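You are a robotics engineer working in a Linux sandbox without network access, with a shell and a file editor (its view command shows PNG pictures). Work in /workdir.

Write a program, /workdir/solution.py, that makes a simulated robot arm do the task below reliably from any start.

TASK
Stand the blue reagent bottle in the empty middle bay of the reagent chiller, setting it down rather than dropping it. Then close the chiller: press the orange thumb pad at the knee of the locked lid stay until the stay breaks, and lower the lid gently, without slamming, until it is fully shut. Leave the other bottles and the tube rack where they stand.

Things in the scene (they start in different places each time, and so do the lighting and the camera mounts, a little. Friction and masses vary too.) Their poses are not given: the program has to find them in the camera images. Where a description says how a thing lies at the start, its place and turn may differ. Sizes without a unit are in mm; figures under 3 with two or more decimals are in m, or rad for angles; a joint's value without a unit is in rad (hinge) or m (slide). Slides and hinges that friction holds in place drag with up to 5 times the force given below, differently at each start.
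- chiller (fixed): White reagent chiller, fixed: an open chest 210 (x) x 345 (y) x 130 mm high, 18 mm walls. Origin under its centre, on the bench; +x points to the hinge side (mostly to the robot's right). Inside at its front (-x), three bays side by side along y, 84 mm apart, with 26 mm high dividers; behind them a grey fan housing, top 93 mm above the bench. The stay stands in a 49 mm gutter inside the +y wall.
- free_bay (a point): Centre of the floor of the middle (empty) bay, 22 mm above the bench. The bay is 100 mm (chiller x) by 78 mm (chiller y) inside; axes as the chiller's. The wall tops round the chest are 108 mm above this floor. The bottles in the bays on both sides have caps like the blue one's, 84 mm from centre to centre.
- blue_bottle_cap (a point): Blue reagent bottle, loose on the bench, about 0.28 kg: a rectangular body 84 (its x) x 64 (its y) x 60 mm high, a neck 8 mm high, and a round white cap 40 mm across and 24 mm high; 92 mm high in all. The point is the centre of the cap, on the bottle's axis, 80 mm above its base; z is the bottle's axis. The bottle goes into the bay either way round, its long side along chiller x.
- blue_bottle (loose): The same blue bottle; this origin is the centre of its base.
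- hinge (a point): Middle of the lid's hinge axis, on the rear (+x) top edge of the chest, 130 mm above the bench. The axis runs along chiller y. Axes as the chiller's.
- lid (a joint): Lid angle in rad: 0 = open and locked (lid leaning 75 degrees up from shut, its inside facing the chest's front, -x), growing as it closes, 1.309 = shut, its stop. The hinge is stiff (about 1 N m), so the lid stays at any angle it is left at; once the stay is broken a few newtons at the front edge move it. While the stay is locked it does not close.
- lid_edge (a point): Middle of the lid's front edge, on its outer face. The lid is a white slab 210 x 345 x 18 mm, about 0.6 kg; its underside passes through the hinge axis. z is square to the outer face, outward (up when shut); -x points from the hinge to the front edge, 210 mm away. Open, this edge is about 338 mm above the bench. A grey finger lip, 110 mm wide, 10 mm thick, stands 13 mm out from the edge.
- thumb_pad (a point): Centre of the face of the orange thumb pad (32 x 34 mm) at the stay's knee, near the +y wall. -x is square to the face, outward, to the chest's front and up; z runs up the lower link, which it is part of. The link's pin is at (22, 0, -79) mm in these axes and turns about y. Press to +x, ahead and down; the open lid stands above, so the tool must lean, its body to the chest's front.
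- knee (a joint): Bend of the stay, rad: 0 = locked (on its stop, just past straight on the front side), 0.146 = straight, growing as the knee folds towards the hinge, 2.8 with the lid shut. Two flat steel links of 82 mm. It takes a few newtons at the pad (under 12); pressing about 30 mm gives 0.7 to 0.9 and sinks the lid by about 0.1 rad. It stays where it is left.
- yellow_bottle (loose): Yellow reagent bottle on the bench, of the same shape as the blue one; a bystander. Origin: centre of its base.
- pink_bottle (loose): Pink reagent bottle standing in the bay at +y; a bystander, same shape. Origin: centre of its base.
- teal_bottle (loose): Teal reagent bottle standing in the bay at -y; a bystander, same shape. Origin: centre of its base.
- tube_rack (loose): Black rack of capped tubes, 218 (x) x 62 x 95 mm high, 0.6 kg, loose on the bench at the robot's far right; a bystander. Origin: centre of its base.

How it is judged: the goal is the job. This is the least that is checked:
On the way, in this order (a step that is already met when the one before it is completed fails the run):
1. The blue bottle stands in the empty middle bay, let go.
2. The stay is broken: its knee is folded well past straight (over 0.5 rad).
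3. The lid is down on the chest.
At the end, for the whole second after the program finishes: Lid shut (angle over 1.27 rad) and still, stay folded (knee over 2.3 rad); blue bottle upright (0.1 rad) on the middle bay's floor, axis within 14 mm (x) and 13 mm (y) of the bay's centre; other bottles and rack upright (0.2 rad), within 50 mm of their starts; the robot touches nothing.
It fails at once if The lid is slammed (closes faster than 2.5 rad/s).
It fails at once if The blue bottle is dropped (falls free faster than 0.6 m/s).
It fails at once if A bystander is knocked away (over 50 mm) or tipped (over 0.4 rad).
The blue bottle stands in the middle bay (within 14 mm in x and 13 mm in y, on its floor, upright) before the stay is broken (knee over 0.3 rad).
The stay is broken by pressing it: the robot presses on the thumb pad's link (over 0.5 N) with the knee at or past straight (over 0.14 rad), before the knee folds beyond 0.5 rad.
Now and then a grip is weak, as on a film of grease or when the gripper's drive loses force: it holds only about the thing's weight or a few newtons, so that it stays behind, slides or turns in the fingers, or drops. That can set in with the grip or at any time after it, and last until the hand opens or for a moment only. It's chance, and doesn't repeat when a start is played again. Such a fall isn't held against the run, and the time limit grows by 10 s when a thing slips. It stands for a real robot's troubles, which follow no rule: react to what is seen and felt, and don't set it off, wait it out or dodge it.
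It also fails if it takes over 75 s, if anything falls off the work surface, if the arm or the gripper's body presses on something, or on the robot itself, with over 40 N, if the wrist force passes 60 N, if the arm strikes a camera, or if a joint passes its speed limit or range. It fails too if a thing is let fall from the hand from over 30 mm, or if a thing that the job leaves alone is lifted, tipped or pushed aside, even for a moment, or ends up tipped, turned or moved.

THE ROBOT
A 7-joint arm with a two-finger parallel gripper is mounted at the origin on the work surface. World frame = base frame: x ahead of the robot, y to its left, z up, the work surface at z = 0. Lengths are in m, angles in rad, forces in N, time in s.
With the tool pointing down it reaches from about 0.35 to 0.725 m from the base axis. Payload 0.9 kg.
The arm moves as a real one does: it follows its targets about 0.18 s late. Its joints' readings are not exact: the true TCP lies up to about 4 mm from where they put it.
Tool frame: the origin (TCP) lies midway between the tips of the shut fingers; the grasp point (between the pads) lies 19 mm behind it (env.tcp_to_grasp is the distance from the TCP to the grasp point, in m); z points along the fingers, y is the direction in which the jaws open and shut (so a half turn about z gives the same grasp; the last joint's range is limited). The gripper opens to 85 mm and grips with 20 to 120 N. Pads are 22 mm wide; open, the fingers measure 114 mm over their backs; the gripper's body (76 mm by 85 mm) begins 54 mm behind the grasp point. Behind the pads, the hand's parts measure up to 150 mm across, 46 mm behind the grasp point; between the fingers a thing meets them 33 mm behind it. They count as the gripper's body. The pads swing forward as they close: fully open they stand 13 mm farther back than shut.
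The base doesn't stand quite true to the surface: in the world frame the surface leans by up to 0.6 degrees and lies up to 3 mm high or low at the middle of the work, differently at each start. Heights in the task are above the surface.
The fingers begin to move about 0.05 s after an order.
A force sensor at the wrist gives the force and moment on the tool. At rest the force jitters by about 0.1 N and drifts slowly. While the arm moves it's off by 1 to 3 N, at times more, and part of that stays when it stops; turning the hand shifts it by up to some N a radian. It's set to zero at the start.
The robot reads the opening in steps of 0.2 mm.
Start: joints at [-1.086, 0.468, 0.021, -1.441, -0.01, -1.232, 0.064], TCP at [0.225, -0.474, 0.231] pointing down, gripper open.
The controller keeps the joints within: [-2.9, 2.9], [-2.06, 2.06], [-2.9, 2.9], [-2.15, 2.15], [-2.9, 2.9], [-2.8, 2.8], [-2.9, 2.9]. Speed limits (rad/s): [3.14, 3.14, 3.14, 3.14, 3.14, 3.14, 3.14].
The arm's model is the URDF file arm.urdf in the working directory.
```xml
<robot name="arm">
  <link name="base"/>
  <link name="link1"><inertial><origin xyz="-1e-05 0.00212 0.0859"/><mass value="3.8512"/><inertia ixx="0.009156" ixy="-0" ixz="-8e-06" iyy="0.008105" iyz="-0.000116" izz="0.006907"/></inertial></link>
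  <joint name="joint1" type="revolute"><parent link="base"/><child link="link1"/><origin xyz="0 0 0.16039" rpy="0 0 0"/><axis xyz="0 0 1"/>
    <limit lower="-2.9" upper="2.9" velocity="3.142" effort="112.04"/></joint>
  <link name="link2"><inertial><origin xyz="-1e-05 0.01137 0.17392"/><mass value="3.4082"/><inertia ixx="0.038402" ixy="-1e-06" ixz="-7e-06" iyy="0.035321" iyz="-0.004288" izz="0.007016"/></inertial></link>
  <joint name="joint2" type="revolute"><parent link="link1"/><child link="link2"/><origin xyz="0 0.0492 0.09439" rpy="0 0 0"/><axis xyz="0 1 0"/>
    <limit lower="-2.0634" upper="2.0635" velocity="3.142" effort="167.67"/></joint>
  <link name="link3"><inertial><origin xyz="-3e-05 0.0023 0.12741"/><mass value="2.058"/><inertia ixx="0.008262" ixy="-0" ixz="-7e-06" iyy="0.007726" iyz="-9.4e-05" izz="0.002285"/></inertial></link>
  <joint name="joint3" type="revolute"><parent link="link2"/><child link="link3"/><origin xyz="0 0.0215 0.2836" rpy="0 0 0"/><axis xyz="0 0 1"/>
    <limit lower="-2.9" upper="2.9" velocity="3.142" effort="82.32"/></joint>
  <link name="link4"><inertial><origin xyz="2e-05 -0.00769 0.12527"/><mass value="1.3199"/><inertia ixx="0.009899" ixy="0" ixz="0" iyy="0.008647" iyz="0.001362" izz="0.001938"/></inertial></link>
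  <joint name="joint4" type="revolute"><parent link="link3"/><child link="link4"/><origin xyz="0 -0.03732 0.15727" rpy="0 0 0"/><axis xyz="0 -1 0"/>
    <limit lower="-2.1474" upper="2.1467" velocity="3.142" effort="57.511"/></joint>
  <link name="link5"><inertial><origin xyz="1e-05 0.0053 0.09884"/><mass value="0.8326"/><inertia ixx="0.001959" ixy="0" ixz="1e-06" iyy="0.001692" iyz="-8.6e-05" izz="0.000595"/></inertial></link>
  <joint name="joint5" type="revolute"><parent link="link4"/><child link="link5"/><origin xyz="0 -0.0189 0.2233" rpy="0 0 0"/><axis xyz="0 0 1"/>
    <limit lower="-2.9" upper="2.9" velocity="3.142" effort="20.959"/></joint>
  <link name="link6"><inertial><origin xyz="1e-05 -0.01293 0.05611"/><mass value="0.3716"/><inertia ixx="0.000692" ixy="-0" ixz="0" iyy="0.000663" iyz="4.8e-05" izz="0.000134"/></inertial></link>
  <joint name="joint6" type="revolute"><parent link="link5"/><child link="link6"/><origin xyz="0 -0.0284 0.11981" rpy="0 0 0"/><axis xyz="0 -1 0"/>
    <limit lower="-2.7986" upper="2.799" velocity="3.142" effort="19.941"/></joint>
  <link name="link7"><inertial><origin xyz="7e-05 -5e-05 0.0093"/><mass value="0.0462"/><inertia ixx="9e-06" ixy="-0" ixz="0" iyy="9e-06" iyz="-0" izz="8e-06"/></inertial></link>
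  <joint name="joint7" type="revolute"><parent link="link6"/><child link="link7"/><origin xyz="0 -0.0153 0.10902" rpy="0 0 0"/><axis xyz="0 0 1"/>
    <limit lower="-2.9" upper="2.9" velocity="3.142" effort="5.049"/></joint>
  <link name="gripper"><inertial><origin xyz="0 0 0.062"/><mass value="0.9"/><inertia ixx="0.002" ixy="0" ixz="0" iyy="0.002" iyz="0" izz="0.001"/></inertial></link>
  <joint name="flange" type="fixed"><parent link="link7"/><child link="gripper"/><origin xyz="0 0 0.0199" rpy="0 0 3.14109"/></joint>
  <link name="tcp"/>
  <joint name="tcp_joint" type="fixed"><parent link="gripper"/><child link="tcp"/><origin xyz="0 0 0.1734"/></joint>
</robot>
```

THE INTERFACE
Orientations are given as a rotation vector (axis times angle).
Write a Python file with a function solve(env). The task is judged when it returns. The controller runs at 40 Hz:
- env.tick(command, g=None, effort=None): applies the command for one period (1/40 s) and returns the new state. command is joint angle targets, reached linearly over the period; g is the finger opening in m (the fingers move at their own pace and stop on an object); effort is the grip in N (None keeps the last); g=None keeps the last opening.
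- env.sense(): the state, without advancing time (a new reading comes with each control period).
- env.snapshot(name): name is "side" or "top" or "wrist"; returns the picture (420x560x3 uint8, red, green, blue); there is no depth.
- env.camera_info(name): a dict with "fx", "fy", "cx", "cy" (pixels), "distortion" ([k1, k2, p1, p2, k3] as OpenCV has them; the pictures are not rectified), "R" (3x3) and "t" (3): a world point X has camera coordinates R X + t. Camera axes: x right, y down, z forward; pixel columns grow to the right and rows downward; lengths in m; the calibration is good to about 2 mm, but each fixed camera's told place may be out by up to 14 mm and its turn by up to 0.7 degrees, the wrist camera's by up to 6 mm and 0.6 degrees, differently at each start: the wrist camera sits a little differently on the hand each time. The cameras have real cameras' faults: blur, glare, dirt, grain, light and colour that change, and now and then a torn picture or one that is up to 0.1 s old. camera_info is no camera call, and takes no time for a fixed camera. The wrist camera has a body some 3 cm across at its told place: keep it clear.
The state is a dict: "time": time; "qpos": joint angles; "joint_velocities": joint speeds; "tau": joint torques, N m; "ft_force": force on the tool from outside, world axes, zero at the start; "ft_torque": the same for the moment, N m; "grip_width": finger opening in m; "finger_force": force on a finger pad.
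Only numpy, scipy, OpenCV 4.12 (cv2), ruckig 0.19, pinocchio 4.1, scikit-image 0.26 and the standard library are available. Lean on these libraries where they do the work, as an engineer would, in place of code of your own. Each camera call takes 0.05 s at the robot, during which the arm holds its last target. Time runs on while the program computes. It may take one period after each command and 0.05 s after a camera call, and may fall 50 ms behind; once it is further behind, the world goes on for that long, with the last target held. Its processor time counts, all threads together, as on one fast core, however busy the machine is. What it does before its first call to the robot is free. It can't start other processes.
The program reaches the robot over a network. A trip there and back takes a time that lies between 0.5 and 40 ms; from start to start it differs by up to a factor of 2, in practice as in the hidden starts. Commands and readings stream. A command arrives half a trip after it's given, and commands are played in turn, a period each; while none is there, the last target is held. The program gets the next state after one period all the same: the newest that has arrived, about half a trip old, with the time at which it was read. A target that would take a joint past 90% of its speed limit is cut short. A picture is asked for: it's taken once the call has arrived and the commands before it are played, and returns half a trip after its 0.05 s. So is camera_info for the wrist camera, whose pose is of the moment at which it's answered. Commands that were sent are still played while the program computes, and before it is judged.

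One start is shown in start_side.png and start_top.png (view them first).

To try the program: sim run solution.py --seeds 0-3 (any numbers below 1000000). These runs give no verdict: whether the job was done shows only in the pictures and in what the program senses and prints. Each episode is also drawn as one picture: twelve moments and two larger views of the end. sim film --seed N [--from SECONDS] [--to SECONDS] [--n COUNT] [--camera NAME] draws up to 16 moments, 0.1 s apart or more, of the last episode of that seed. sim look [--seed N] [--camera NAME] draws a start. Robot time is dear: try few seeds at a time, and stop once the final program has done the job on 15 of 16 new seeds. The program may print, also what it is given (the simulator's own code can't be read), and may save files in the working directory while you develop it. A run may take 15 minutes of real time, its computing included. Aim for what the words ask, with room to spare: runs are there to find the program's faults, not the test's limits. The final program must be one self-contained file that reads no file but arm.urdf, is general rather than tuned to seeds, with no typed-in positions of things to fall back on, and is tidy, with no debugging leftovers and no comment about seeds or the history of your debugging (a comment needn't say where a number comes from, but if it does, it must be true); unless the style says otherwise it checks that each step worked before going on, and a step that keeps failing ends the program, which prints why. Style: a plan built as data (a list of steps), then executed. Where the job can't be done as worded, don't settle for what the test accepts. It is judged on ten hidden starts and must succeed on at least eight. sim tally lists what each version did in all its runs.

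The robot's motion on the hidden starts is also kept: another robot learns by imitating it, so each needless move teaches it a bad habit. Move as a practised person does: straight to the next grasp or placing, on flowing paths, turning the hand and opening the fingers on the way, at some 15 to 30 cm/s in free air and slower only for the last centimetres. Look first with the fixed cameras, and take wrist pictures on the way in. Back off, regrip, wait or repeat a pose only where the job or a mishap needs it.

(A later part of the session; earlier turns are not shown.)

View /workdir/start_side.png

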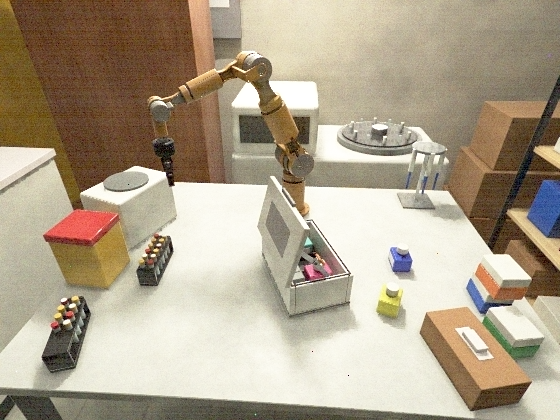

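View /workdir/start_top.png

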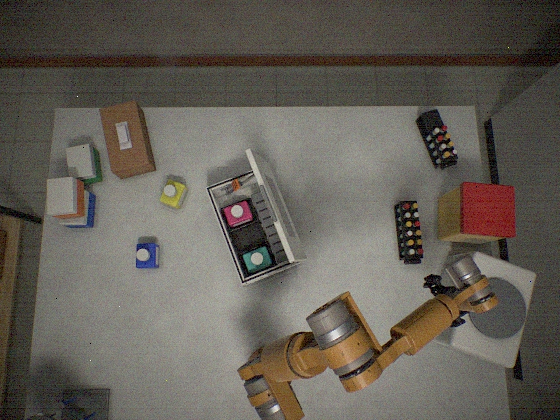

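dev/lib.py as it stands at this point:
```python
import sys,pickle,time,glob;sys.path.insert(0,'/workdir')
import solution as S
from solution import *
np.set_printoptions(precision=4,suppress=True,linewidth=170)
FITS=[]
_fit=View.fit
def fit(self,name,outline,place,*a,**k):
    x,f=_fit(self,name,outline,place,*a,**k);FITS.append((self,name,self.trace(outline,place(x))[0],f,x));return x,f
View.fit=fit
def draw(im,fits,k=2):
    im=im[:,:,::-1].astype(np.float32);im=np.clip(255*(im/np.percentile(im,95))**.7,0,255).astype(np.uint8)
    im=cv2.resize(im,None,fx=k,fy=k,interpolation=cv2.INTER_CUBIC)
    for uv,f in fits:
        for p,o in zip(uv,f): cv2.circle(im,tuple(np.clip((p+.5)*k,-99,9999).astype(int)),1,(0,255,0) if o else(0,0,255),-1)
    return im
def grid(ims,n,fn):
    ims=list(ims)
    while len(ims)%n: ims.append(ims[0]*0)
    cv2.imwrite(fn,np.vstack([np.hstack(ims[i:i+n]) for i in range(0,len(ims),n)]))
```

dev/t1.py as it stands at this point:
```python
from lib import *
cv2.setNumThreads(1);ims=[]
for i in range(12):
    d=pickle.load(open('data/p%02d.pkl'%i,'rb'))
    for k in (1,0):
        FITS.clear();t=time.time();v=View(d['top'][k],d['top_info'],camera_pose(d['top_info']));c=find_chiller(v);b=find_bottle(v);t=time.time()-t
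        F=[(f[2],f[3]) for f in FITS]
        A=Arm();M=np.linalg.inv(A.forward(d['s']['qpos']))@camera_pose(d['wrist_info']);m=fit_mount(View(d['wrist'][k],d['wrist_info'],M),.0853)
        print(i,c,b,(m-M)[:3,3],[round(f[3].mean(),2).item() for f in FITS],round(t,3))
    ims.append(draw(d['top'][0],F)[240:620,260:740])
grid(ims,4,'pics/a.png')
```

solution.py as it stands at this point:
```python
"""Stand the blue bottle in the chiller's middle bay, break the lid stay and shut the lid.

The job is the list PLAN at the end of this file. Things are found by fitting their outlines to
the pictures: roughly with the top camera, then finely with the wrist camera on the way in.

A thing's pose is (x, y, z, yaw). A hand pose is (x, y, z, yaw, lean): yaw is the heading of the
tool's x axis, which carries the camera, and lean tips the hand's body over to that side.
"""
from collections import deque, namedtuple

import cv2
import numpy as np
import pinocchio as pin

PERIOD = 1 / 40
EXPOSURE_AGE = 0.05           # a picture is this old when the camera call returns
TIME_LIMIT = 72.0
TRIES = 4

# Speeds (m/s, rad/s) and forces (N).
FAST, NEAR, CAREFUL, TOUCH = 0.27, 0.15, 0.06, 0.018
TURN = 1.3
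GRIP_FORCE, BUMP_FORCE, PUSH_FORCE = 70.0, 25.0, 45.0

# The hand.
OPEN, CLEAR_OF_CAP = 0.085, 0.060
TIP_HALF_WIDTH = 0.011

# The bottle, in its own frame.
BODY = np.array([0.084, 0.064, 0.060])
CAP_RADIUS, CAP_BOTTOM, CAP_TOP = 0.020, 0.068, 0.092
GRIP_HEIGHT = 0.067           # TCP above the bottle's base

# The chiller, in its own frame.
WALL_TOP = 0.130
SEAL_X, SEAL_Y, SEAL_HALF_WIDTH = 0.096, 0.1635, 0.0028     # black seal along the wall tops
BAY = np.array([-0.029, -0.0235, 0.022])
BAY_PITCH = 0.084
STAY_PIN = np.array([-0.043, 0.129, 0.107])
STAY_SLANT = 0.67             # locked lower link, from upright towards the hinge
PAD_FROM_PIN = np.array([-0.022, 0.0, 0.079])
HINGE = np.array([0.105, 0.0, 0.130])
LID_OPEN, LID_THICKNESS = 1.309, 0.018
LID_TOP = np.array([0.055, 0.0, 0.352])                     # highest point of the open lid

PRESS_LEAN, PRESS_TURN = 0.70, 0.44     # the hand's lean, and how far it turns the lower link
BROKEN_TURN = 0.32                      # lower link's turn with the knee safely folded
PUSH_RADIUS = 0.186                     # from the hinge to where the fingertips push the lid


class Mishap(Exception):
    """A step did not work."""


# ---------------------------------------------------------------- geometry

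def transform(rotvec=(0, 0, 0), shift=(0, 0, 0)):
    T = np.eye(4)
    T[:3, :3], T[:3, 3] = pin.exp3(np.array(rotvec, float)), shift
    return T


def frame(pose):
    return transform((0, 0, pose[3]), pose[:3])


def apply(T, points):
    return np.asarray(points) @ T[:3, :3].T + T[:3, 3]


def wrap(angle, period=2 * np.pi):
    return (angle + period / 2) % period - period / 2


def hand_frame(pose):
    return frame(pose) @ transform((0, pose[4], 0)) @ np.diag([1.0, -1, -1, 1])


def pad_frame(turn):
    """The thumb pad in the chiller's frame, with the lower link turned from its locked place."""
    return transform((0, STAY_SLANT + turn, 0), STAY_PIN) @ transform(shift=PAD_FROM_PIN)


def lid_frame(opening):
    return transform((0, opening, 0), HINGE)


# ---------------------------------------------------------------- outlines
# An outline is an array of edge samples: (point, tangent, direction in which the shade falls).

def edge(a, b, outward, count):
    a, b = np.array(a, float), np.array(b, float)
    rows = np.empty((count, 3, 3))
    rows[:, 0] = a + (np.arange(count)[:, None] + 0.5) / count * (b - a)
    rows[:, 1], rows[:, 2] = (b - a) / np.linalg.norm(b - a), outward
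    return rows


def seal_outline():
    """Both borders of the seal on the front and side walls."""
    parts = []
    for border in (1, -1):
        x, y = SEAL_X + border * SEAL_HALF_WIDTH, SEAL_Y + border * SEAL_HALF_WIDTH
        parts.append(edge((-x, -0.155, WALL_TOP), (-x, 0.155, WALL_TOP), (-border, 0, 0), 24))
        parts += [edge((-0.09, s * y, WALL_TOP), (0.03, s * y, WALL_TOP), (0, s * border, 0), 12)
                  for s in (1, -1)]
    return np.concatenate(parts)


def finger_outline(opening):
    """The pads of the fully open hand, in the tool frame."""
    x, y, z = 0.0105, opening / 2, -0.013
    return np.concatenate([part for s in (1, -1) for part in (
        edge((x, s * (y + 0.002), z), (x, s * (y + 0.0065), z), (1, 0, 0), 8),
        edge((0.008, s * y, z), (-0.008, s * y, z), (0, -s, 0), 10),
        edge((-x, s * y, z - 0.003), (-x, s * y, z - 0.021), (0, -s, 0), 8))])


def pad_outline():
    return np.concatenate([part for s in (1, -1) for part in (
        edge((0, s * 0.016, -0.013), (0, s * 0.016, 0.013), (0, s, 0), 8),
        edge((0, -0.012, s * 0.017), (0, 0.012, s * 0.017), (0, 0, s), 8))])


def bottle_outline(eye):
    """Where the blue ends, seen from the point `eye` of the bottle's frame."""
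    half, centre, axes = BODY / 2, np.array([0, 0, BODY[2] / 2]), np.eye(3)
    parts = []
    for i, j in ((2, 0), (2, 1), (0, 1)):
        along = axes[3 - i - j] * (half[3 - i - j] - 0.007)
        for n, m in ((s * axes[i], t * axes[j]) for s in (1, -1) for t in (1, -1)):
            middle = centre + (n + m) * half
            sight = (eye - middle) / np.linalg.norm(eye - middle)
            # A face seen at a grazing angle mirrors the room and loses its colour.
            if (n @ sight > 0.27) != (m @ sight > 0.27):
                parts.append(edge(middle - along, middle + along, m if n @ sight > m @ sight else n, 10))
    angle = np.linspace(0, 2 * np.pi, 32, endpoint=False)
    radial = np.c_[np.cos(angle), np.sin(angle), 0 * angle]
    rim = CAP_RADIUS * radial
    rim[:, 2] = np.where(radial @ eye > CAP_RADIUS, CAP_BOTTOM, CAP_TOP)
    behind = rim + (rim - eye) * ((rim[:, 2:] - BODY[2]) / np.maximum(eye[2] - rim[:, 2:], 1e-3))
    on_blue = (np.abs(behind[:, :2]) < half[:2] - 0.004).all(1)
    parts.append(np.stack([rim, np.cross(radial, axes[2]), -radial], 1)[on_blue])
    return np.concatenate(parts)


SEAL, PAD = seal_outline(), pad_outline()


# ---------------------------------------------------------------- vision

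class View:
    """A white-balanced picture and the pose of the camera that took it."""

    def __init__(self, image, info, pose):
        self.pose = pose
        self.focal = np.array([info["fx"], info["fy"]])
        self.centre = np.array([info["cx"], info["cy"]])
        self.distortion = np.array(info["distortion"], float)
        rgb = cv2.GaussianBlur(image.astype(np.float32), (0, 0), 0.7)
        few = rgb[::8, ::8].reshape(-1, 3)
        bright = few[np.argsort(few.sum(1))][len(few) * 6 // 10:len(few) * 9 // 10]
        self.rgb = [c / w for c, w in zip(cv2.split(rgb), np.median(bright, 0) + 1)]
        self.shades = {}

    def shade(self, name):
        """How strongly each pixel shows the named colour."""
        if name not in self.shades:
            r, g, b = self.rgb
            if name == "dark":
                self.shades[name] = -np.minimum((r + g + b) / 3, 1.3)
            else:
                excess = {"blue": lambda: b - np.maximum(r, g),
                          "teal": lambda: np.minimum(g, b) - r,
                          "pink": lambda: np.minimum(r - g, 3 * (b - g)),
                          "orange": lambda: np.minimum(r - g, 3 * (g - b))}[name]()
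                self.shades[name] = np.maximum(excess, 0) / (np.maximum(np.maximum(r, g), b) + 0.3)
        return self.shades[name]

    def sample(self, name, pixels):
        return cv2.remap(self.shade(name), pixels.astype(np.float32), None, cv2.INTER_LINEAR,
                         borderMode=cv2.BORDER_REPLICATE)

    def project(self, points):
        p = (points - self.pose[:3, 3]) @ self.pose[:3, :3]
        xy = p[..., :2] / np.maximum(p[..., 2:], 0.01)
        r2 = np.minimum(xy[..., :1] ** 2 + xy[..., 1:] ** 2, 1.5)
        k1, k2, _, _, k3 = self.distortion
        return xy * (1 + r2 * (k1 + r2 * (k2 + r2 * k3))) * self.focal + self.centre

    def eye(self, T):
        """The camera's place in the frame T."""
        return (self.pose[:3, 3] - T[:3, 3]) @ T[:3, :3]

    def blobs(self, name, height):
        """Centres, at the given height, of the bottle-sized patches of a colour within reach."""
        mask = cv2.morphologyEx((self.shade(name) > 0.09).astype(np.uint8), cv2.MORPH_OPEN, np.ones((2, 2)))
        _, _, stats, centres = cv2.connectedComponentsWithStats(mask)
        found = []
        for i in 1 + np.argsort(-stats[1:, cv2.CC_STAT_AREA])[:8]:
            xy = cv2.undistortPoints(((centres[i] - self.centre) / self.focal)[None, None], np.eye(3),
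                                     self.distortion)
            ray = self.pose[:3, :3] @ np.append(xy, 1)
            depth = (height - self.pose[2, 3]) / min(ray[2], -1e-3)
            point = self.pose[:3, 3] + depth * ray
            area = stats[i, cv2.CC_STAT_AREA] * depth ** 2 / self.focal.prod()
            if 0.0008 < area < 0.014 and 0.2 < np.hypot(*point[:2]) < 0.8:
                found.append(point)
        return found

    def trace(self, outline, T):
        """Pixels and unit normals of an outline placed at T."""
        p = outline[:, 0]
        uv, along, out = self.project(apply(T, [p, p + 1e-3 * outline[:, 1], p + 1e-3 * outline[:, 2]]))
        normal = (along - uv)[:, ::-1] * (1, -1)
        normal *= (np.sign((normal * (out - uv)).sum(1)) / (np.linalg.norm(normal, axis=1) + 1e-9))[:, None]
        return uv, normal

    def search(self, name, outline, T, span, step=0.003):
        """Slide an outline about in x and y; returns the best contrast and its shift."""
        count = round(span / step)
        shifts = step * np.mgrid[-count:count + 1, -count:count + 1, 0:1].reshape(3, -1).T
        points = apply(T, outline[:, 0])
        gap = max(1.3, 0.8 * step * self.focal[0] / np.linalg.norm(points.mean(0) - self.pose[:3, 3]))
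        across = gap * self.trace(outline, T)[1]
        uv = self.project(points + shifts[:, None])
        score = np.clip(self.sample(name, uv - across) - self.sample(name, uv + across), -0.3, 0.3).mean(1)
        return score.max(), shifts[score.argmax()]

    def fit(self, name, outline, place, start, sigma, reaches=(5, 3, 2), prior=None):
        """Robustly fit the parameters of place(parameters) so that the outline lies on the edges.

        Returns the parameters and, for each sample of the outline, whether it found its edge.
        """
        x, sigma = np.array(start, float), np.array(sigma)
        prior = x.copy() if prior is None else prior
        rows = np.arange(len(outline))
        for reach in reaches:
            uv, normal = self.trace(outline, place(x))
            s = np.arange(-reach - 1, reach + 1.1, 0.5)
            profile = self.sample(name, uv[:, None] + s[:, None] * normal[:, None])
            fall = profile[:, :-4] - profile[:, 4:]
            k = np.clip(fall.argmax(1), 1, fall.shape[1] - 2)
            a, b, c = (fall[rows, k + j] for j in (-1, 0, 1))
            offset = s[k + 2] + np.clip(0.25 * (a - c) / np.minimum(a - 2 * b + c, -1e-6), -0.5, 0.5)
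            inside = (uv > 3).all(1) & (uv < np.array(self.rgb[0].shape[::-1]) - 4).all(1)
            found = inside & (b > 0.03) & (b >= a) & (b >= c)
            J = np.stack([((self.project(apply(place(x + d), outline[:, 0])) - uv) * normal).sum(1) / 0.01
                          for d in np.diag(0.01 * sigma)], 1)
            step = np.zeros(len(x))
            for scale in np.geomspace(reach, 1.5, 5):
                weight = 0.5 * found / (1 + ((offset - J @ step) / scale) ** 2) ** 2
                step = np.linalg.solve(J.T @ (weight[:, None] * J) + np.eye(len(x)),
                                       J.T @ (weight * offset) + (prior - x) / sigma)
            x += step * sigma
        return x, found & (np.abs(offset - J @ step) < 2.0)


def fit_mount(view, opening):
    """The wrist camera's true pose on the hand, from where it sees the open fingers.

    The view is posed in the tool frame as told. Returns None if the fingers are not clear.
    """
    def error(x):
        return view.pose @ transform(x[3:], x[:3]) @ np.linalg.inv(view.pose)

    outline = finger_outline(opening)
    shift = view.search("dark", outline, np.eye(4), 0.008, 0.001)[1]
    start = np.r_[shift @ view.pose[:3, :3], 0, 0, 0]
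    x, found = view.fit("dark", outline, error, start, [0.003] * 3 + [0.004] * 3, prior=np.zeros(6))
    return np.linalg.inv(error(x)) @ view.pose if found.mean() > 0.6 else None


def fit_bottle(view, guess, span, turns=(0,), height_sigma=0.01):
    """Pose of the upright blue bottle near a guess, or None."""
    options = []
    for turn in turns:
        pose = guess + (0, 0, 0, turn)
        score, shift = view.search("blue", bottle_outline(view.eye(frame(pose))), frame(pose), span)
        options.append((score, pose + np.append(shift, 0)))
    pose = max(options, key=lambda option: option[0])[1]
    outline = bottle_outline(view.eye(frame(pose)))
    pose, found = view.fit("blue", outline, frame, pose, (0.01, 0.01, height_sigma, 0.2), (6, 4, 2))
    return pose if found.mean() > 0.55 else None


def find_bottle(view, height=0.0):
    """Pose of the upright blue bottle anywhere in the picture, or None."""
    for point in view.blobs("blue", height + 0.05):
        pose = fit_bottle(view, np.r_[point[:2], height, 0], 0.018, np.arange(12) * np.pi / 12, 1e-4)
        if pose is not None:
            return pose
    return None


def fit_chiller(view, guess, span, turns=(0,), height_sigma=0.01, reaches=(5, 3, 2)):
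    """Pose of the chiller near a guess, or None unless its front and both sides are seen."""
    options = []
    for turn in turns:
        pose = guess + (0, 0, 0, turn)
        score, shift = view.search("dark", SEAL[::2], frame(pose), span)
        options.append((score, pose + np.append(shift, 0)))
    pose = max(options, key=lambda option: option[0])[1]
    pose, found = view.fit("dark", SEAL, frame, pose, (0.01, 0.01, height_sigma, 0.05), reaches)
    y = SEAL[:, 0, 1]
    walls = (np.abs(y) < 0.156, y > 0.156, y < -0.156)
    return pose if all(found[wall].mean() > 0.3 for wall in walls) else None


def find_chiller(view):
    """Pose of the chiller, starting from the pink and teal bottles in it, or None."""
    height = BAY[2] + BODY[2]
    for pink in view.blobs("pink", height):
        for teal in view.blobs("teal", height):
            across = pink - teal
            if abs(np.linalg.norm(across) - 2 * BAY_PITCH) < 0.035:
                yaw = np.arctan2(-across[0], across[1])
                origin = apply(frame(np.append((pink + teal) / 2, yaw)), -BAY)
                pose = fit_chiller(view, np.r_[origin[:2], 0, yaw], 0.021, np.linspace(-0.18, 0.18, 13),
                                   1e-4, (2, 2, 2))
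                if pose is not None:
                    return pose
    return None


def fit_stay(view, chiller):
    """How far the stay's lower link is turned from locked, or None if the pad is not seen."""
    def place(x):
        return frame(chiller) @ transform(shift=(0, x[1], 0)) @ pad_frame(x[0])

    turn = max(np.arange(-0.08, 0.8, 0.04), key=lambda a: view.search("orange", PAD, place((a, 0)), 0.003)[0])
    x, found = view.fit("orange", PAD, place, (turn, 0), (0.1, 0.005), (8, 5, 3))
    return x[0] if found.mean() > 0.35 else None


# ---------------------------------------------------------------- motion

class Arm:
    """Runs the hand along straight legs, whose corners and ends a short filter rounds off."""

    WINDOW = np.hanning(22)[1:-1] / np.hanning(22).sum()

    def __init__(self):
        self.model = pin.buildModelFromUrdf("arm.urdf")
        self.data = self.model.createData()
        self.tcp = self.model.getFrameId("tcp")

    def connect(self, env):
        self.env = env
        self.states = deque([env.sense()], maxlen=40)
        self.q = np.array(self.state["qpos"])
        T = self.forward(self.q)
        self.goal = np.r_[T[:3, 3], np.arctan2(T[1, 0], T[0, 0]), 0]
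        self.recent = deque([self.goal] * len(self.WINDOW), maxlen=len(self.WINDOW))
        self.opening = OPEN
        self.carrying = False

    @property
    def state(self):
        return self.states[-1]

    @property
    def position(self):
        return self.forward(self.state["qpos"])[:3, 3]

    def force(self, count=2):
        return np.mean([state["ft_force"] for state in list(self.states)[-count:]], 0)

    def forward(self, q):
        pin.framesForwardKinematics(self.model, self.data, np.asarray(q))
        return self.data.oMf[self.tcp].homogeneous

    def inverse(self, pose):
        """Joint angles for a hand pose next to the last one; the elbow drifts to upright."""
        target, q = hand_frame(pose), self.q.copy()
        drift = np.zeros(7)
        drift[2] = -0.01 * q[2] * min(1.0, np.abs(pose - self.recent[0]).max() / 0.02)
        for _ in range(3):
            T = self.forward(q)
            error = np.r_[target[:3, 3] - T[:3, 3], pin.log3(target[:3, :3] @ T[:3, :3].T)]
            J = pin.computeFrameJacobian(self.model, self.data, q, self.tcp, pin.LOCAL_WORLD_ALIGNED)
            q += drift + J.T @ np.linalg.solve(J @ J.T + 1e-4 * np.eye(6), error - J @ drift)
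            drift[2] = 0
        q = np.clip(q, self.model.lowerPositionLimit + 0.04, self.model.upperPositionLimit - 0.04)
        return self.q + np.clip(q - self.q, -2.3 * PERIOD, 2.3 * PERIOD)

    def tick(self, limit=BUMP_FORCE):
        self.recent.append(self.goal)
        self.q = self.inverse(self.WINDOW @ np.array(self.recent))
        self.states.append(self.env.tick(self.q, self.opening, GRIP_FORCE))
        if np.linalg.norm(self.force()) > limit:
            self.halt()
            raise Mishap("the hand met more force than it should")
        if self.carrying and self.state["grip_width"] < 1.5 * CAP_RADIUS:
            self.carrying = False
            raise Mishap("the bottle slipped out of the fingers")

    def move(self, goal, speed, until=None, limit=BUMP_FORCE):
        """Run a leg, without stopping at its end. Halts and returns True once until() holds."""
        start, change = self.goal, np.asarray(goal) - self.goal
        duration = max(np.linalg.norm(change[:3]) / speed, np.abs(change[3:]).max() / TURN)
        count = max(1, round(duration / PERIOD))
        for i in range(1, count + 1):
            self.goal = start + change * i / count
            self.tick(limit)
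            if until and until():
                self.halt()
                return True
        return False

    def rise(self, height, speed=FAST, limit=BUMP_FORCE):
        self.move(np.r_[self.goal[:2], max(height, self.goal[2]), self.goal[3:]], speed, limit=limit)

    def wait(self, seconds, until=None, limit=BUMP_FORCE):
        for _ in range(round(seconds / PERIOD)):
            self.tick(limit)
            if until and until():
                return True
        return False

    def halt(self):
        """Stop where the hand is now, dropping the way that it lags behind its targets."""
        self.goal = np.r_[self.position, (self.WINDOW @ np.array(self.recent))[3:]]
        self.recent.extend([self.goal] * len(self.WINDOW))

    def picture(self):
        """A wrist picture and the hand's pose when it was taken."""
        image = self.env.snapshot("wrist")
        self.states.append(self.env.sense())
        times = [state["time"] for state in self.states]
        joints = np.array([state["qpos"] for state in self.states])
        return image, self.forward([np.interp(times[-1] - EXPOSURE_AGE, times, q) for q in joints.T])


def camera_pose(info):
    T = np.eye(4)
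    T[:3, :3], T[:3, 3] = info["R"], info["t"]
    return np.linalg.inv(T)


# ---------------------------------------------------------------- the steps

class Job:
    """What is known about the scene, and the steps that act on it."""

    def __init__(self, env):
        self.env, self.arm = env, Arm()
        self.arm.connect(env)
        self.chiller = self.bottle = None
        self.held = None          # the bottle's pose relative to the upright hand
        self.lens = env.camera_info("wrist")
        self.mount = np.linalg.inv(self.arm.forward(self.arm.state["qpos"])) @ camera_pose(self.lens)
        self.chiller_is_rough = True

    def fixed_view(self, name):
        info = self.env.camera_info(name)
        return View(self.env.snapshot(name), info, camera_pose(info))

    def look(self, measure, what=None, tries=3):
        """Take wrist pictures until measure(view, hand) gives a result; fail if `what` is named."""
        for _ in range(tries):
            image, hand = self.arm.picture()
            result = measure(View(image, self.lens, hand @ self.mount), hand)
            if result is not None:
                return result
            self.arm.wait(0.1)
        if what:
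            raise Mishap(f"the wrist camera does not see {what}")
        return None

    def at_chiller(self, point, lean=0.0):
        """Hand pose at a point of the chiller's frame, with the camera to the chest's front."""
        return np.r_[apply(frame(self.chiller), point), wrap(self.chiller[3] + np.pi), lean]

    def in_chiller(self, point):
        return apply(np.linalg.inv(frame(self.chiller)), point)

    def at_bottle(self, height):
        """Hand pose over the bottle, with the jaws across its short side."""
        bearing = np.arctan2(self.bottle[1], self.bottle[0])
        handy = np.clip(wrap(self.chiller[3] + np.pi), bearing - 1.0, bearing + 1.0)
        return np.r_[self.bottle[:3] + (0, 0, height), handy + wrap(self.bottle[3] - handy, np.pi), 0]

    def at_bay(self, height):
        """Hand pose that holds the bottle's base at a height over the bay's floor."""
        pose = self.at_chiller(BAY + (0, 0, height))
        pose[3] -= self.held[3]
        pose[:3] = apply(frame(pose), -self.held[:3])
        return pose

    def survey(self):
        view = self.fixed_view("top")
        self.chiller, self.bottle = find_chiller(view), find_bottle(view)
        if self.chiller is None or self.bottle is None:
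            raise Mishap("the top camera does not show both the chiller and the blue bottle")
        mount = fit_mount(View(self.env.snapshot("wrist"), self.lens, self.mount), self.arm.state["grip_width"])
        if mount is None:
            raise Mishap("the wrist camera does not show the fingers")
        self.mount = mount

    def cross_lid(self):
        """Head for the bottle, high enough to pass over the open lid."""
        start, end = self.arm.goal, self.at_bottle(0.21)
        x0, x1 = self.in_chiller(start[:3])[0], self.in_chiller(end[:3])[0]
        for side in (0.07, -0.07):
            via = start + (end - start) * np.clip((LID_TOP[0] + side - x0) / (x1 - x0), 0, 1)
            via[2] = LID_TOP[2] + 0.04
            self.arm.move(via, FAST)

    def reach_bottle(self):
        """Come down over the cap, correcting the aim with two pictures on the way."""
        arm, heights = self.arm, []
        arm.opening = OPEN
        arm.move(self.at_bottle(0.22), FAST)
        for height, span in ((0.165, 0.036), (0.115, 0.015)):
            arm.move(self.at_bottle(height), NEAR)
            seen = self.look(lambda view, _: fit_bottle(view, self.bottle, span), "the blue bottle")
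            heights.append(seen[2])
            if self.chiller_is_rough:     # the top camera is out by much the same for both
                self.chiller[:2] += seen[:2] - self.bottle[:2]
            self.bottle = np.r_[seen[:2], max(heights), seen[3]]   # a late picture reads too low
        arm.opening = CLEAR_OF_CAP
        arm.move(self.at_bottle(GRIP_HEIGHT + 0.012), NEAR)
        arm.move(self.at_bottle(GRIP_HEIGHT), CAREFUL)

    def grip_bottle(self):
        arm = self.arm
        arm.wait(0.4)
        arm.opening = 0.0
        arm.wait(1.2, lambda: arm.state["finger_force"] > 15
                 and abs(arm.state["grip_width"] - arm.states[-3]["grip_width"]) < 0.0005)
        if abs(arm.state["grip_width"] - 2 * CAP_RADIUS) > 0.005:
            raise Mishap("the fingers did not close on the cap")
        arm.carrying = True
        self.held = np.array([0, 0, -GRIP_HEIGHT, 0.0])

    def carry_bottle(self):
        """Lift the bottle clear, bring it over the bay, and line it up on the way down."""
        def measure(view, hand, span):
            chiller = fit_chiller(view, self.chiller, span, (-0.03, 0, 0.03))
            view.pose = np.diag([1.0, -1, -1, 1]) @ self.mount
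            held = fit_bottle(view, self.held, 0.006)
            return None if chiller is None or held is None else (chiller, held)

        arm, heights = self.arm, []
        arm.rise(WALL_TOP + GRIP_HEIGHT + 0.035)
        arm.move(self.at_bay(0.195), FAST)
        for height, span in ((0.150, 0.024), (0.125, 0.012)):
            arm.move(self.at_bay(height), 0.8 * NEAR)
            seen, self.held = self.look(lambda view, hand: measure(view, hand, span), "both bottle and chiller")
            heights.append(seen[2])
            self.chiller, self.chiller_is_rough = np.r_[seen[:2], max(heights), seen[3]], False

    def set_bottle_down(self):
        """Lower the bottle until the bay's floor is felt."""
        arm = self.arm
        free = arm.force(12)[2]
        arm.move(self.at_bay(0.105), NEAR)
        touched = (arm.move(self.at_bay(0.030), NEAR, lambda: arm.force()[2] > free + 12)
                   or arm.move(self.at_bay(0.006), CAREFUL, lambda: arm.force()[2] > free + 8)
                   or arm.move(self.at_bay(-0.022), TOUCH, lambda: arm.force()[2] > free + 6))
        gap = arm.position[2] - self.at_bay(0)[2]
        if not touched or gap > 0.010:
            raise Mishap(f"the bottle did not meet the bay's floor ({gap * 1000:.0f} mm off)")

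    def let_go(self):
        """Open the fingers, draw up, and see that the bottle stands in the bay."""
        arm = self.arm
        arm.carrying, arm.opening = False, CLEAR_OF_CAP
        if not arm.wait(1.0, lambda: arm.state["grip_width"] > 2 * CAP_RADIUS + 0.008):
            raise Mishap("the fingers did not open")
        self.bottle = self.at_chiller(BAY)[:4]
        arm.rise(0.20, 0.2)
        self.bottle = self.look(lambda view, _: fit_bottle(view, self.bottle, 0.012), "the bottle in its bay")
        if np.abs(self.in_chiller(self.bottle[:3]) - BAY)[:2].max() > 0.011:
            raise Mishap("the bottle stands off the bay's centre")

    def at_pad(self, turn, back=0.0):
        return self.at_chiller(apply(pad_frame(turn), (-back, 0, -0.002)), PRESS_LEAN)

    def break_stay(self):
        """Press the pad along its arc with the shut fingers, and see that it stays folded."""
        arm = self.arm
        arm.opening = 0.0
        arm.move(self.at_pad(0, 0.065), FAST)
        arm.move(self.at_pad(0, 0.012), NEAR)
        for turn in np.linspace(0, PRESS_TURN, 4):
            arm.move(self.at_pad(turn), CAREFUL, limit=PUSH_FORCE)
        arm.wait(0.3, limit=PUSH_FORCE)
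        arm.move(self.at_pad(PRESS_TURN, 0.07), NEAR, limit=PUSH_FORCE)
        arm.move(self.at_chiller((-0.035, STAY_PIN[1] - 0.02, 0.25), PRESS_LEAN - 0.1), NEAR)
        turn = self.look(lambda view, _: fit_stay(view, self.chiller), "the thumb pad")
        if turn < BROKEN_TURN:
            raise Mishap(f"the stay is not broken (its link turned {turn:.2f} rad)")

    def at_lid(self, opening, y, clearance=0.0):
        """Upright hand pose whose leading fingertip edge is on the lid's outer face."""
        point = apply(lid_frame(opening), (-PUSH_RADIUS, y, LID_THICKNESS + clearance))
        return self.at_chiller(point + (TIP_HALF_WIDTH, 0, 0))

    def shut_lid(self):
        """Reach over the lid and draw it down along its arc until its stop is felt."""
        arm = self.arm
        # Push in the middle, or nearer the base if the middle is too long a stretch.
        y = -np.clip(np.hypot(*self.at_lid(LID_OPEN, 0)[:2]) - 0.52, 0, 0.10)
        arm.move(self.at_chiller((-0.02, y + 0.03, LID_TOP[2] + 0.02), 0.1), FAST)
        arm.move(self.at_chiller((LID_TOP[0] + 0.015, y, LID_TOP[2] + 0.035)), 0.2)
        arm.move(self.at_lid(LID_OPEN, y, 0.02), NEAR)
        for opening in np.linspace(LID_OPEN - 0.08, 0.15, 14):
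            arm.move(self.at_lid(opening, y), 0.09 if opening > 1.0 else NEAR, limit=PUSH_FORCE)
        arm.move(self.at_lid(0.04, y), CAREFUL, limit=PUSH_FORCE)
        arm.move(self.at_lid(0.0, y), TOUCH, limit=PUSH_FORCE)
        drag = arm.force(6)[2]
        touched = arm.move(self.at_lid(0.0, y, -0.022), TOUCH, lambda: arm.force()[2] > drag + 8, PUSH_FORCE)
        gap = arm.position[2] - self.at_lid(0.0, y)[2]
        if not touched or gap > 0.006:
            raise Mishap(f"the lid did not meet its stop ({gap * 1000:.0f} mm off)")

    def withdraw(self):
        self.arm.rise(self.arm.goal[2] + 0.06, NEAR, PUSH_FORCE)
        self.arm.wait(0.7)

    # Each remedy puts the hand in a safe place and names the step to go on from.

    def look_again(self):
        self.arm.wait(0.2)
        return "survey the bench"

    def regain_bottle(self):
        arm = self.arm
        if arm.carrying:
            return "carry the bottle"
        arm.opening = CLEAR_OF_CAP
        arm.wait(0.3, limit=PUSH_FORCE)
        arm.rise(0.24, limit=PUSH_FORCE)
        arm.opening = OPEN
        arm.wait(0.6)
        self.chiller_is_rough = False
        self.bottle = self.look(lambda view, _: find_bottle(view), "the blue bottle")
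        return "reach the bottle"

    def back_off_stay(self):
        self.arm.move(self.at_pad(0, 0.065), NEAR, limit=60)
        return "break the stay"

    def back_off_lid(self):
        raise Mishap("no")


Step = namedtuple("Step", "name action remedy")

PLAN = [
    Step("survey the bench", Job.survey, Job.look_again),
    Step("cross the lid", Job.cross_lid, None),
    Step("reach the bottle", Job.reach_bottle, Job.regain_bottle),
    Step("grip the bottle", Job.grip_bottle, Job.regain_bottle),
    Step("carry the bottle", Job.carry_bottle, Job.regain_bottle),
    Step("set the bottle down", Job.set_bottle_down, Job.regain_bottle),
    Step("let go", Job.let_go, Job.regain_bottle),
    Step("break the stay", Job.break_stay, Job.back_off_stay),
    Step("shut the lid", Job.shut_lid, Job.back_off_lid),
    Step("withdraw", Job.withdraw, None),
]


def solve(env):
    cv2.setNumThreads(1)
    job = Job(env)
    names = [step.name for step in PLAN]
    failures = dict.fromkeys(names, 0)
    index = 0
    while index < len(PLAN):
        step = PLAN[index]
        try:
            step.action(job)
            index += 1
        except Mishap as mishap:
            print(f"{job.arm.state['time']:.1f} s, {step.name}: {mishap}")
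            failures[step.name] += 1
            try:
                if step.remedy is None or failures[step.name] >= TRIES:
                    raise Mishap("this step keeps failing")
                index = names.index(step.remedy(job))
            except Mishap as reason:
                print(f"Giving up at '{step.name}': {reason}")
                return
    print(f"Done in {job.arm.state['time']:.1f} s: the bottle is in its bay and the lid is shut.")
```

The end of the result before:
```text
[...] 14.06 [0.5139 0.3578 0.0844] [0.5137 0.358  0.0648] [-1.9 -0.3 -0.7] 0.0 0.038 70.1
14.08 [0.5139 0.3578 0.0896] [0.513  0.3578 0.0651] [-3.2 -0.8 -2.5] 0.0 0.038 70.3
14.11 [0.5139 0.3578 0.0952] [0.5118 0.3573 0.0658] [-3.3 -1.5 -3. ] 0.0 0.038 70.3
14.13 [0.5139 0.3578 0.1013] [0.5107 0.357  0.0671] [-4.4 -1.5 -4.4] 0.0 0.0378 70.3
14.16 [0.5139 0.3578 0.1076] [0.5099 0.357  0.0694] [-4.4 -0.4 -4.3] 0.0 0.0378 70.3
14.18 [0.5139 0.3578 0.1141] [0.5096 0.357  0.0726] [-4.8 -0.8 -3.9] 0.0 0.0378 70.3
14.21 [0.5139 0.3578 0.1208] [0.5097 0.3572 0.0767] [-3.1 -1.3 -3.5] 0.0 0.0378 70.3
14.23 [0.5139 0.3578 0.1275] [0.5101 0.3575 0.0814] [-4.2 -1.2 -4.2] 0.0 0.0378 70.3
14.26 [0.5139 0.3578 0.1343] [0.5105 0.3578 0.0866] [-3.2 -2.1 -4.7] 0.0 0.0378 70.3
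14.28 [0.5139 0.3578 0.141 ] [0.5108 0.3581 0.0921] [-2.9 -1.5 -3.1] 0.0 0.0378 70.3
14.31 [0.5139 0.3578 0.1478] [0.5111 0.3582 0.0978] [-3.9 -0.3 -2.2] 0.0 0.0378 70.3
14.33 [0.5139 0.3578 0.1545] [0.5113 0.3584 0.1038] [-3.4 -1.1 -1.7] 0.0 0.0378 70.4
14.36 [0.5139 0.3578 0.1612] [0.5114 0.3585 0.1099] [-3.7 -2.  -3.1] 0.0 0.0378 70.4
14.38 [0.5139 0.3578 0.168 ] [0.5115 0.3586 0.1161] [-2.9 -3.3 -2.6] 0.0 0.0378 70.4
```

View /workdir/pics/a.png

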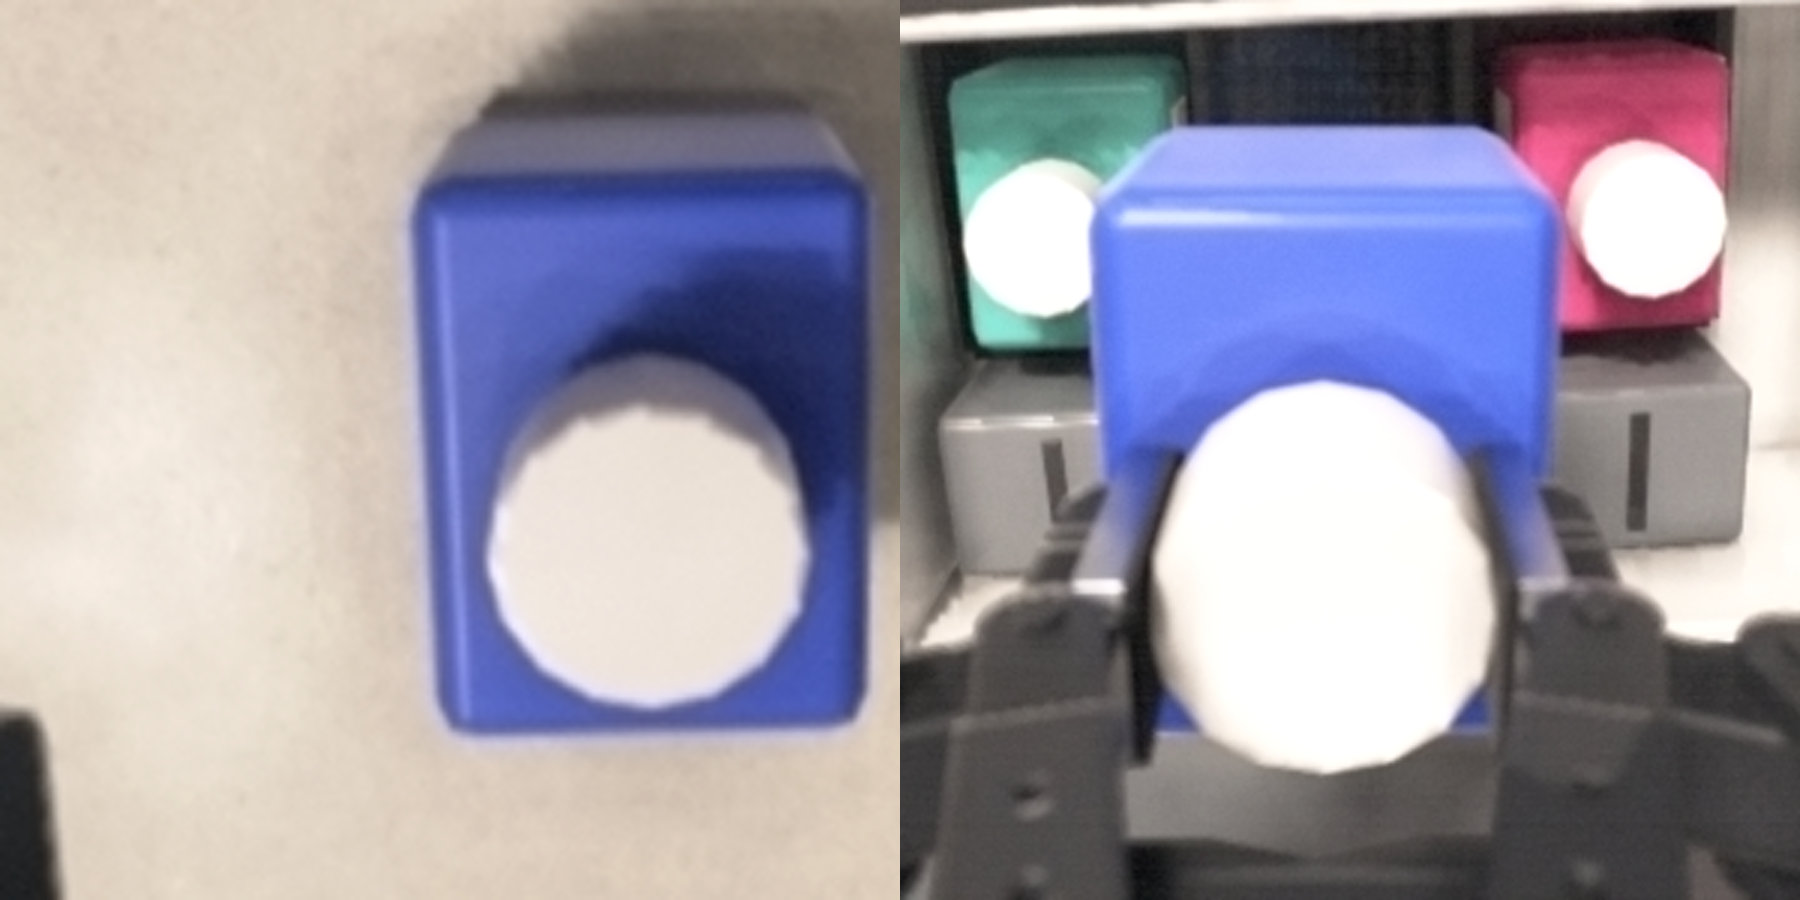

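```bash
cd /workdir; python - <<'E'
s=open('solution.py').read()
a=s.index('    half, centre, axes = BODY');b=s.index('    angle = np.linspace(0, 2')
s=s[:a]+'''    half, centre, axes = BODY / 2, np.array([0, 0, BODY[2] / 2]), np.eye(3)
    parts = []
    for i, j in ((2, 0), (2, 1), (0, 1)):
        along = axes[3 - i - j] * (half[3 - i - j] - 0.007)
        for n, m in ((s * axes[i], t * axes[j]) for s in (1, -1) for t in (1, -1)):
            core = centre + (n + m) * (half - BODY_ROUNDING)
            sight = (eye - core) / np.linalg.norm(eye - core)
            less, more = sorted((n, m), key=lambda face: face @ sight)
            # A face seen at a grazing angle mirrors the bench and may lose its colour.
            if more @ sight > 0.12 and less @ sight < (0.3 if more[2] else 0.12):
                outward = (more @ sight) * less + max(-less @ sight, 0) * more
                middle = core + (BODY_ROUNDING - 0.0005) * outward / np.linalg.norm(outward)
                parts.append(edge(middle - along, middle + along, outward, 10 if i == 2 else 5))
'''+s[b:]
s=s.replace("BODY = np.array([0.084, 0.064, 0.060])\n","BODY, BODY_ROUNDING = np.array([0.084, 0.064, 0.060]), 0.004\n")
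s=s.replace("GRIP_HEIGHT = 0.067 ","GRIP_HEIGHT = 0.068 ").replace("PUSH_FORCE = 70.0,","PUSH_FORCE = 60.0,")
s=s.replace('''def find_bottle(''','''def fit_held(view, guess):
    """Pose of the bottle in the hand, or None; the fingers hide all but its front half."""
    outline = bottle_outline(view.eye(frame(guess)))
    outline = outline[outline[:, 0, 0] > 0.008]
    shift = view.search("blue", outline, frame(guess), 0.008, 0.002)[1]
    pose, found = view.fit("blue", outline, frame, guess + np.append(shift, 0), (0.005, 0.005, 0.005, 0.1),
                           (8, 5, 3))
    return pose if found.mean() > 0.5 else None


def find_bottle(''')
s=s.replace("held = fit_bottle(view, self.held, 0.006)","held = fit_held(view, self.held)")
a=s.index('    def at_bottle');b=s.index('    def at_bay')
s=s[:a]+'''    def at_bottle(self, height):
        """Hand pose over the bottle, with the jaws across its short side."""
        return np.r_[self.bottle[:3] + (0, 0, height), self.bottle[3], 0]

    def aim_at(self, bottle):
        """Of the two ways round to take the bottle, choose the one with less turning."""
        bearing = np.arctan2(bottle[1], bottle[0])
        handy = np.clip((self.arm.goal[3] + wrap(self.chiller[3] + np.pi)) / 2, bearing - 1.0, bearing + 1.0)
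        self.bottle = np.r_[bottle[:3], handy + wrap(bottle[3] - handy, np.pi)]

'''+s[b:]
s=s.replace('''        self.chiller, self.bottle = find_chiller(view), find_bottle(view)
        if self.chiller is None or self.bottle is None:
            raise Mishap("the top camera does not show both the chiller and the blue bottle")
''','''        self.chiller, bottle = find_chiller(view), find_bottle(view)
        if self.chiller is None or bottle is None:
            raise Mishap("the top camera does not show both the chiller and the blue bottle")
        self.aim_at(bottle)
''')
s=s.replace('''self.bottle = self.look(lambda view, _: find_bottle(view), "the blue bottle")''','''self.aim_at(self.look(lambda view, _: find_bottle(view), "the blue bottle"))''')
s=s.replace('''        arm.wait(0.4)
        arm.opening = 0.0
        arm.wait(1.2, lambda: arm.state["finger_force"] > 15
                 and abs(arm.state["grip_width"] - arm.states[-3]["grip_width"]) < 0.0005)
''','''        arm.wait(1.0, lambda: np.linalg.norm(arm.position - arm.goal[:3]) < 0.003)
        arm.opening = 0.0
        arm.wait(0.7, lambda: arm.state["finger_force"] > 15, PUSH_FORCE)
''')
s=s.replace("arm.rise(WALL_TOP + GRIP_HEIGHT + 0.035)","arm.rise(WALL_TOP + GRIP_HEIGHT + 0.035, limit=PUSH_FORCE)")
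s=s.replace("self.at_bay(0.030), NEAR","self.at_bay(0.036), NEAR")
open('solution.py','w').write(s)
E
cat > dev/t2.py <<'E'
from lib import *
L=pickle.load(open('data/run0.pkl','rb'));ims=[]
for s in L['shots'][2:9]:
    FITS.clear();v=View(s['im'],s['info'],s['pose'])
    if 'carry' in s['step']:
        v.pose=np.diag([1.,-1,-1,1])@L['mount'];r=fit_held(v,np.array([0,0,-.068,0]))
    else: r=fit_bottle(v,np.array([.514,.357,0,.04]),.015)
    print(r,FITS[-1][3].mean());ims.append(draw(s['im'],[f[2:4] for f in FITS])[200:750,250:850])
grid(ims,4,'pics/a.png')
E
python dev/t2.py; python dev/t1.py | awk 'NR%2'
```

```text
[0.5141 0.3571 0.001  0.0468] 0.9024390243902439
[0.5149 0.3574 0.0022 0.0476] 0.8478260869565217
[0.5144 0.358  0.0011 0.0457] 0.9722222222222222
[0.5151 0.3557 0.0021 0.0502] 1.0
[0.5146 0.358  0.0017 0.0453] 0.935064935064935
[ 0.0033 -0.     -0.0578 -0.0076] 0.8163265306122449
[ 0.0036  0.0004 -0.0563 -0.0044] 0.6938775510204082
0 [ 0.5602  0.05   -0.     -1.0195] [ 0.5455  0.3432 -0.      0.5947] [0.0025 0.0047 0.0001] [0.99, 0.91, 1.0] 0.04
1 [ 0.5541 -0.0278  0.     -1.1669] [ 0.4976  0.2695 -0.      0.8421] [-0.0002  0.0006  0.0019] [1.0, 0.89, 1.0] 0.032
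2 [ 0.5436 -0.0896  0.     -1.366 ] [0.5528 0.4134 0.     1.3746] [ 0.0047  0.     -0.0017] [1.0, 1.0, 1.0] 0.03
3 [ 0.5109 -0.1208  0.     -1.4024] [ 0.5306  0.3629 -0.      0.0333] [ 0.003  -0.001   0.0015] [1.0, 0.75, 1.0] 0.03
4 [ 0.5496 -0.155  -0.     -1.3772] [ 0.3755  0.326  -0.      0.8575] [-0.0008  0.0008 -0.0051] [0.99, 0.89, 1.0] 0.03
5 [ 0.5204 -0.0196  0.     -1.2454] [0.5527 0.3066 0.     2.2919] [ 0.0004 -0.0009  0.0033] [1.0, 0.87, 1.0] 0.03
6 [ 0.5564 -0.0706 -0.     -1.2961] [ 0.4723  0.3521 -0.      0.4669] [-0.0041 -0.0005 -0.003 ] [1.0, 0.89, 1.0] 0.03
7 [ 0.4761 -0.0763  0.     -1.3032] [ 0.4421  0.2999 -0.      1.5465] [0.0004 0.0024 0.0006] [1.0, 0.85, 1.0] 0.03
8 [ 0.5851  0.0486  0.     -1.0907] [0.374  0.1948 0.     1.9103] [0.0017 0.0029 0.0005] [1.0, 1.0, 1.0] 0.027
9 [ 0.5716 -0.0398  0.     -1.0945] [0.5001 0.2887 0.     0.9304] [ 0.0004 -0.0015  0.0004] [1.0, 1.0, 1.0] 0.03
10 [ 0.4816 -0.21   -0.     -1.3471] [ 0.4967  0.2373 -0.      1.741 ] [ 0.0035  0.0044 -0.0034] [1.0, 0.91, 0.87] 0.028
11 [ 0.4299 -0.1268 -0.     -1.3848] [0.3499 0.2836 0.     2.0882] [ 0.0049 -0.0008 -0.0024] [1.0, 0.22, 0.91, 1.0] 0.045
```

```bash
cd /workdir; cat > dev/t3.py <<'E'
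from lib import *
L=pickle.load(open('data/run0.pkl','rb'));ims=[]
for s in L['shots'][7:13]:
    FITS.clear();v=View(s['im'],s['info'],s['pose'])
    v.pose=np.diag([1.,-1,-1,1])@L['mount'];r=fit_held(v,np.array([0,0,-.068,0]))
    print(r,FITS[-1][3].mean());ims.append(draw(s['im'],[f[2:4] for f in FITS],4)[560:1300,700:1500])
T=frame([0,0,-.0627,0]);o=bottle_outline(v.eye(T));uv=v.trace(o,T)[0]
ims[1]=draw(s['im'],[(uv,uv[:,0]>0)],4)[560:1300,700:1500]
ims[2]=draw(np.dstack([v.shade('blue')*255]*3),[(uv,uv[:,0]>0)],4)[560:1300,700:1500]
grid([ims[5],ims[1],ims[2]],3,'pics/a.png')
E
python dev/t3.py
```

View /workdir/pics/a.png

```text
[ 0.0033 -0.     -0.0578 -0.0076] 0.8163265306122449
[ 0.0036  0.0004 -0.0563 -0.0044] 0.6938775510204082
[ 0.0037  0.0007 -0.0567 -0.0045] 0.6938775510204082
[ 0.0025 -0.0004 -0.0589  0.038 ] 0.6122448979591837
[ 0.0025 -0.0003 -0.0589  0.0321] 0.6122448979591837
[ 0.0023 -0.0003 -0.0593  0.0403] 0.5306122448979592
```

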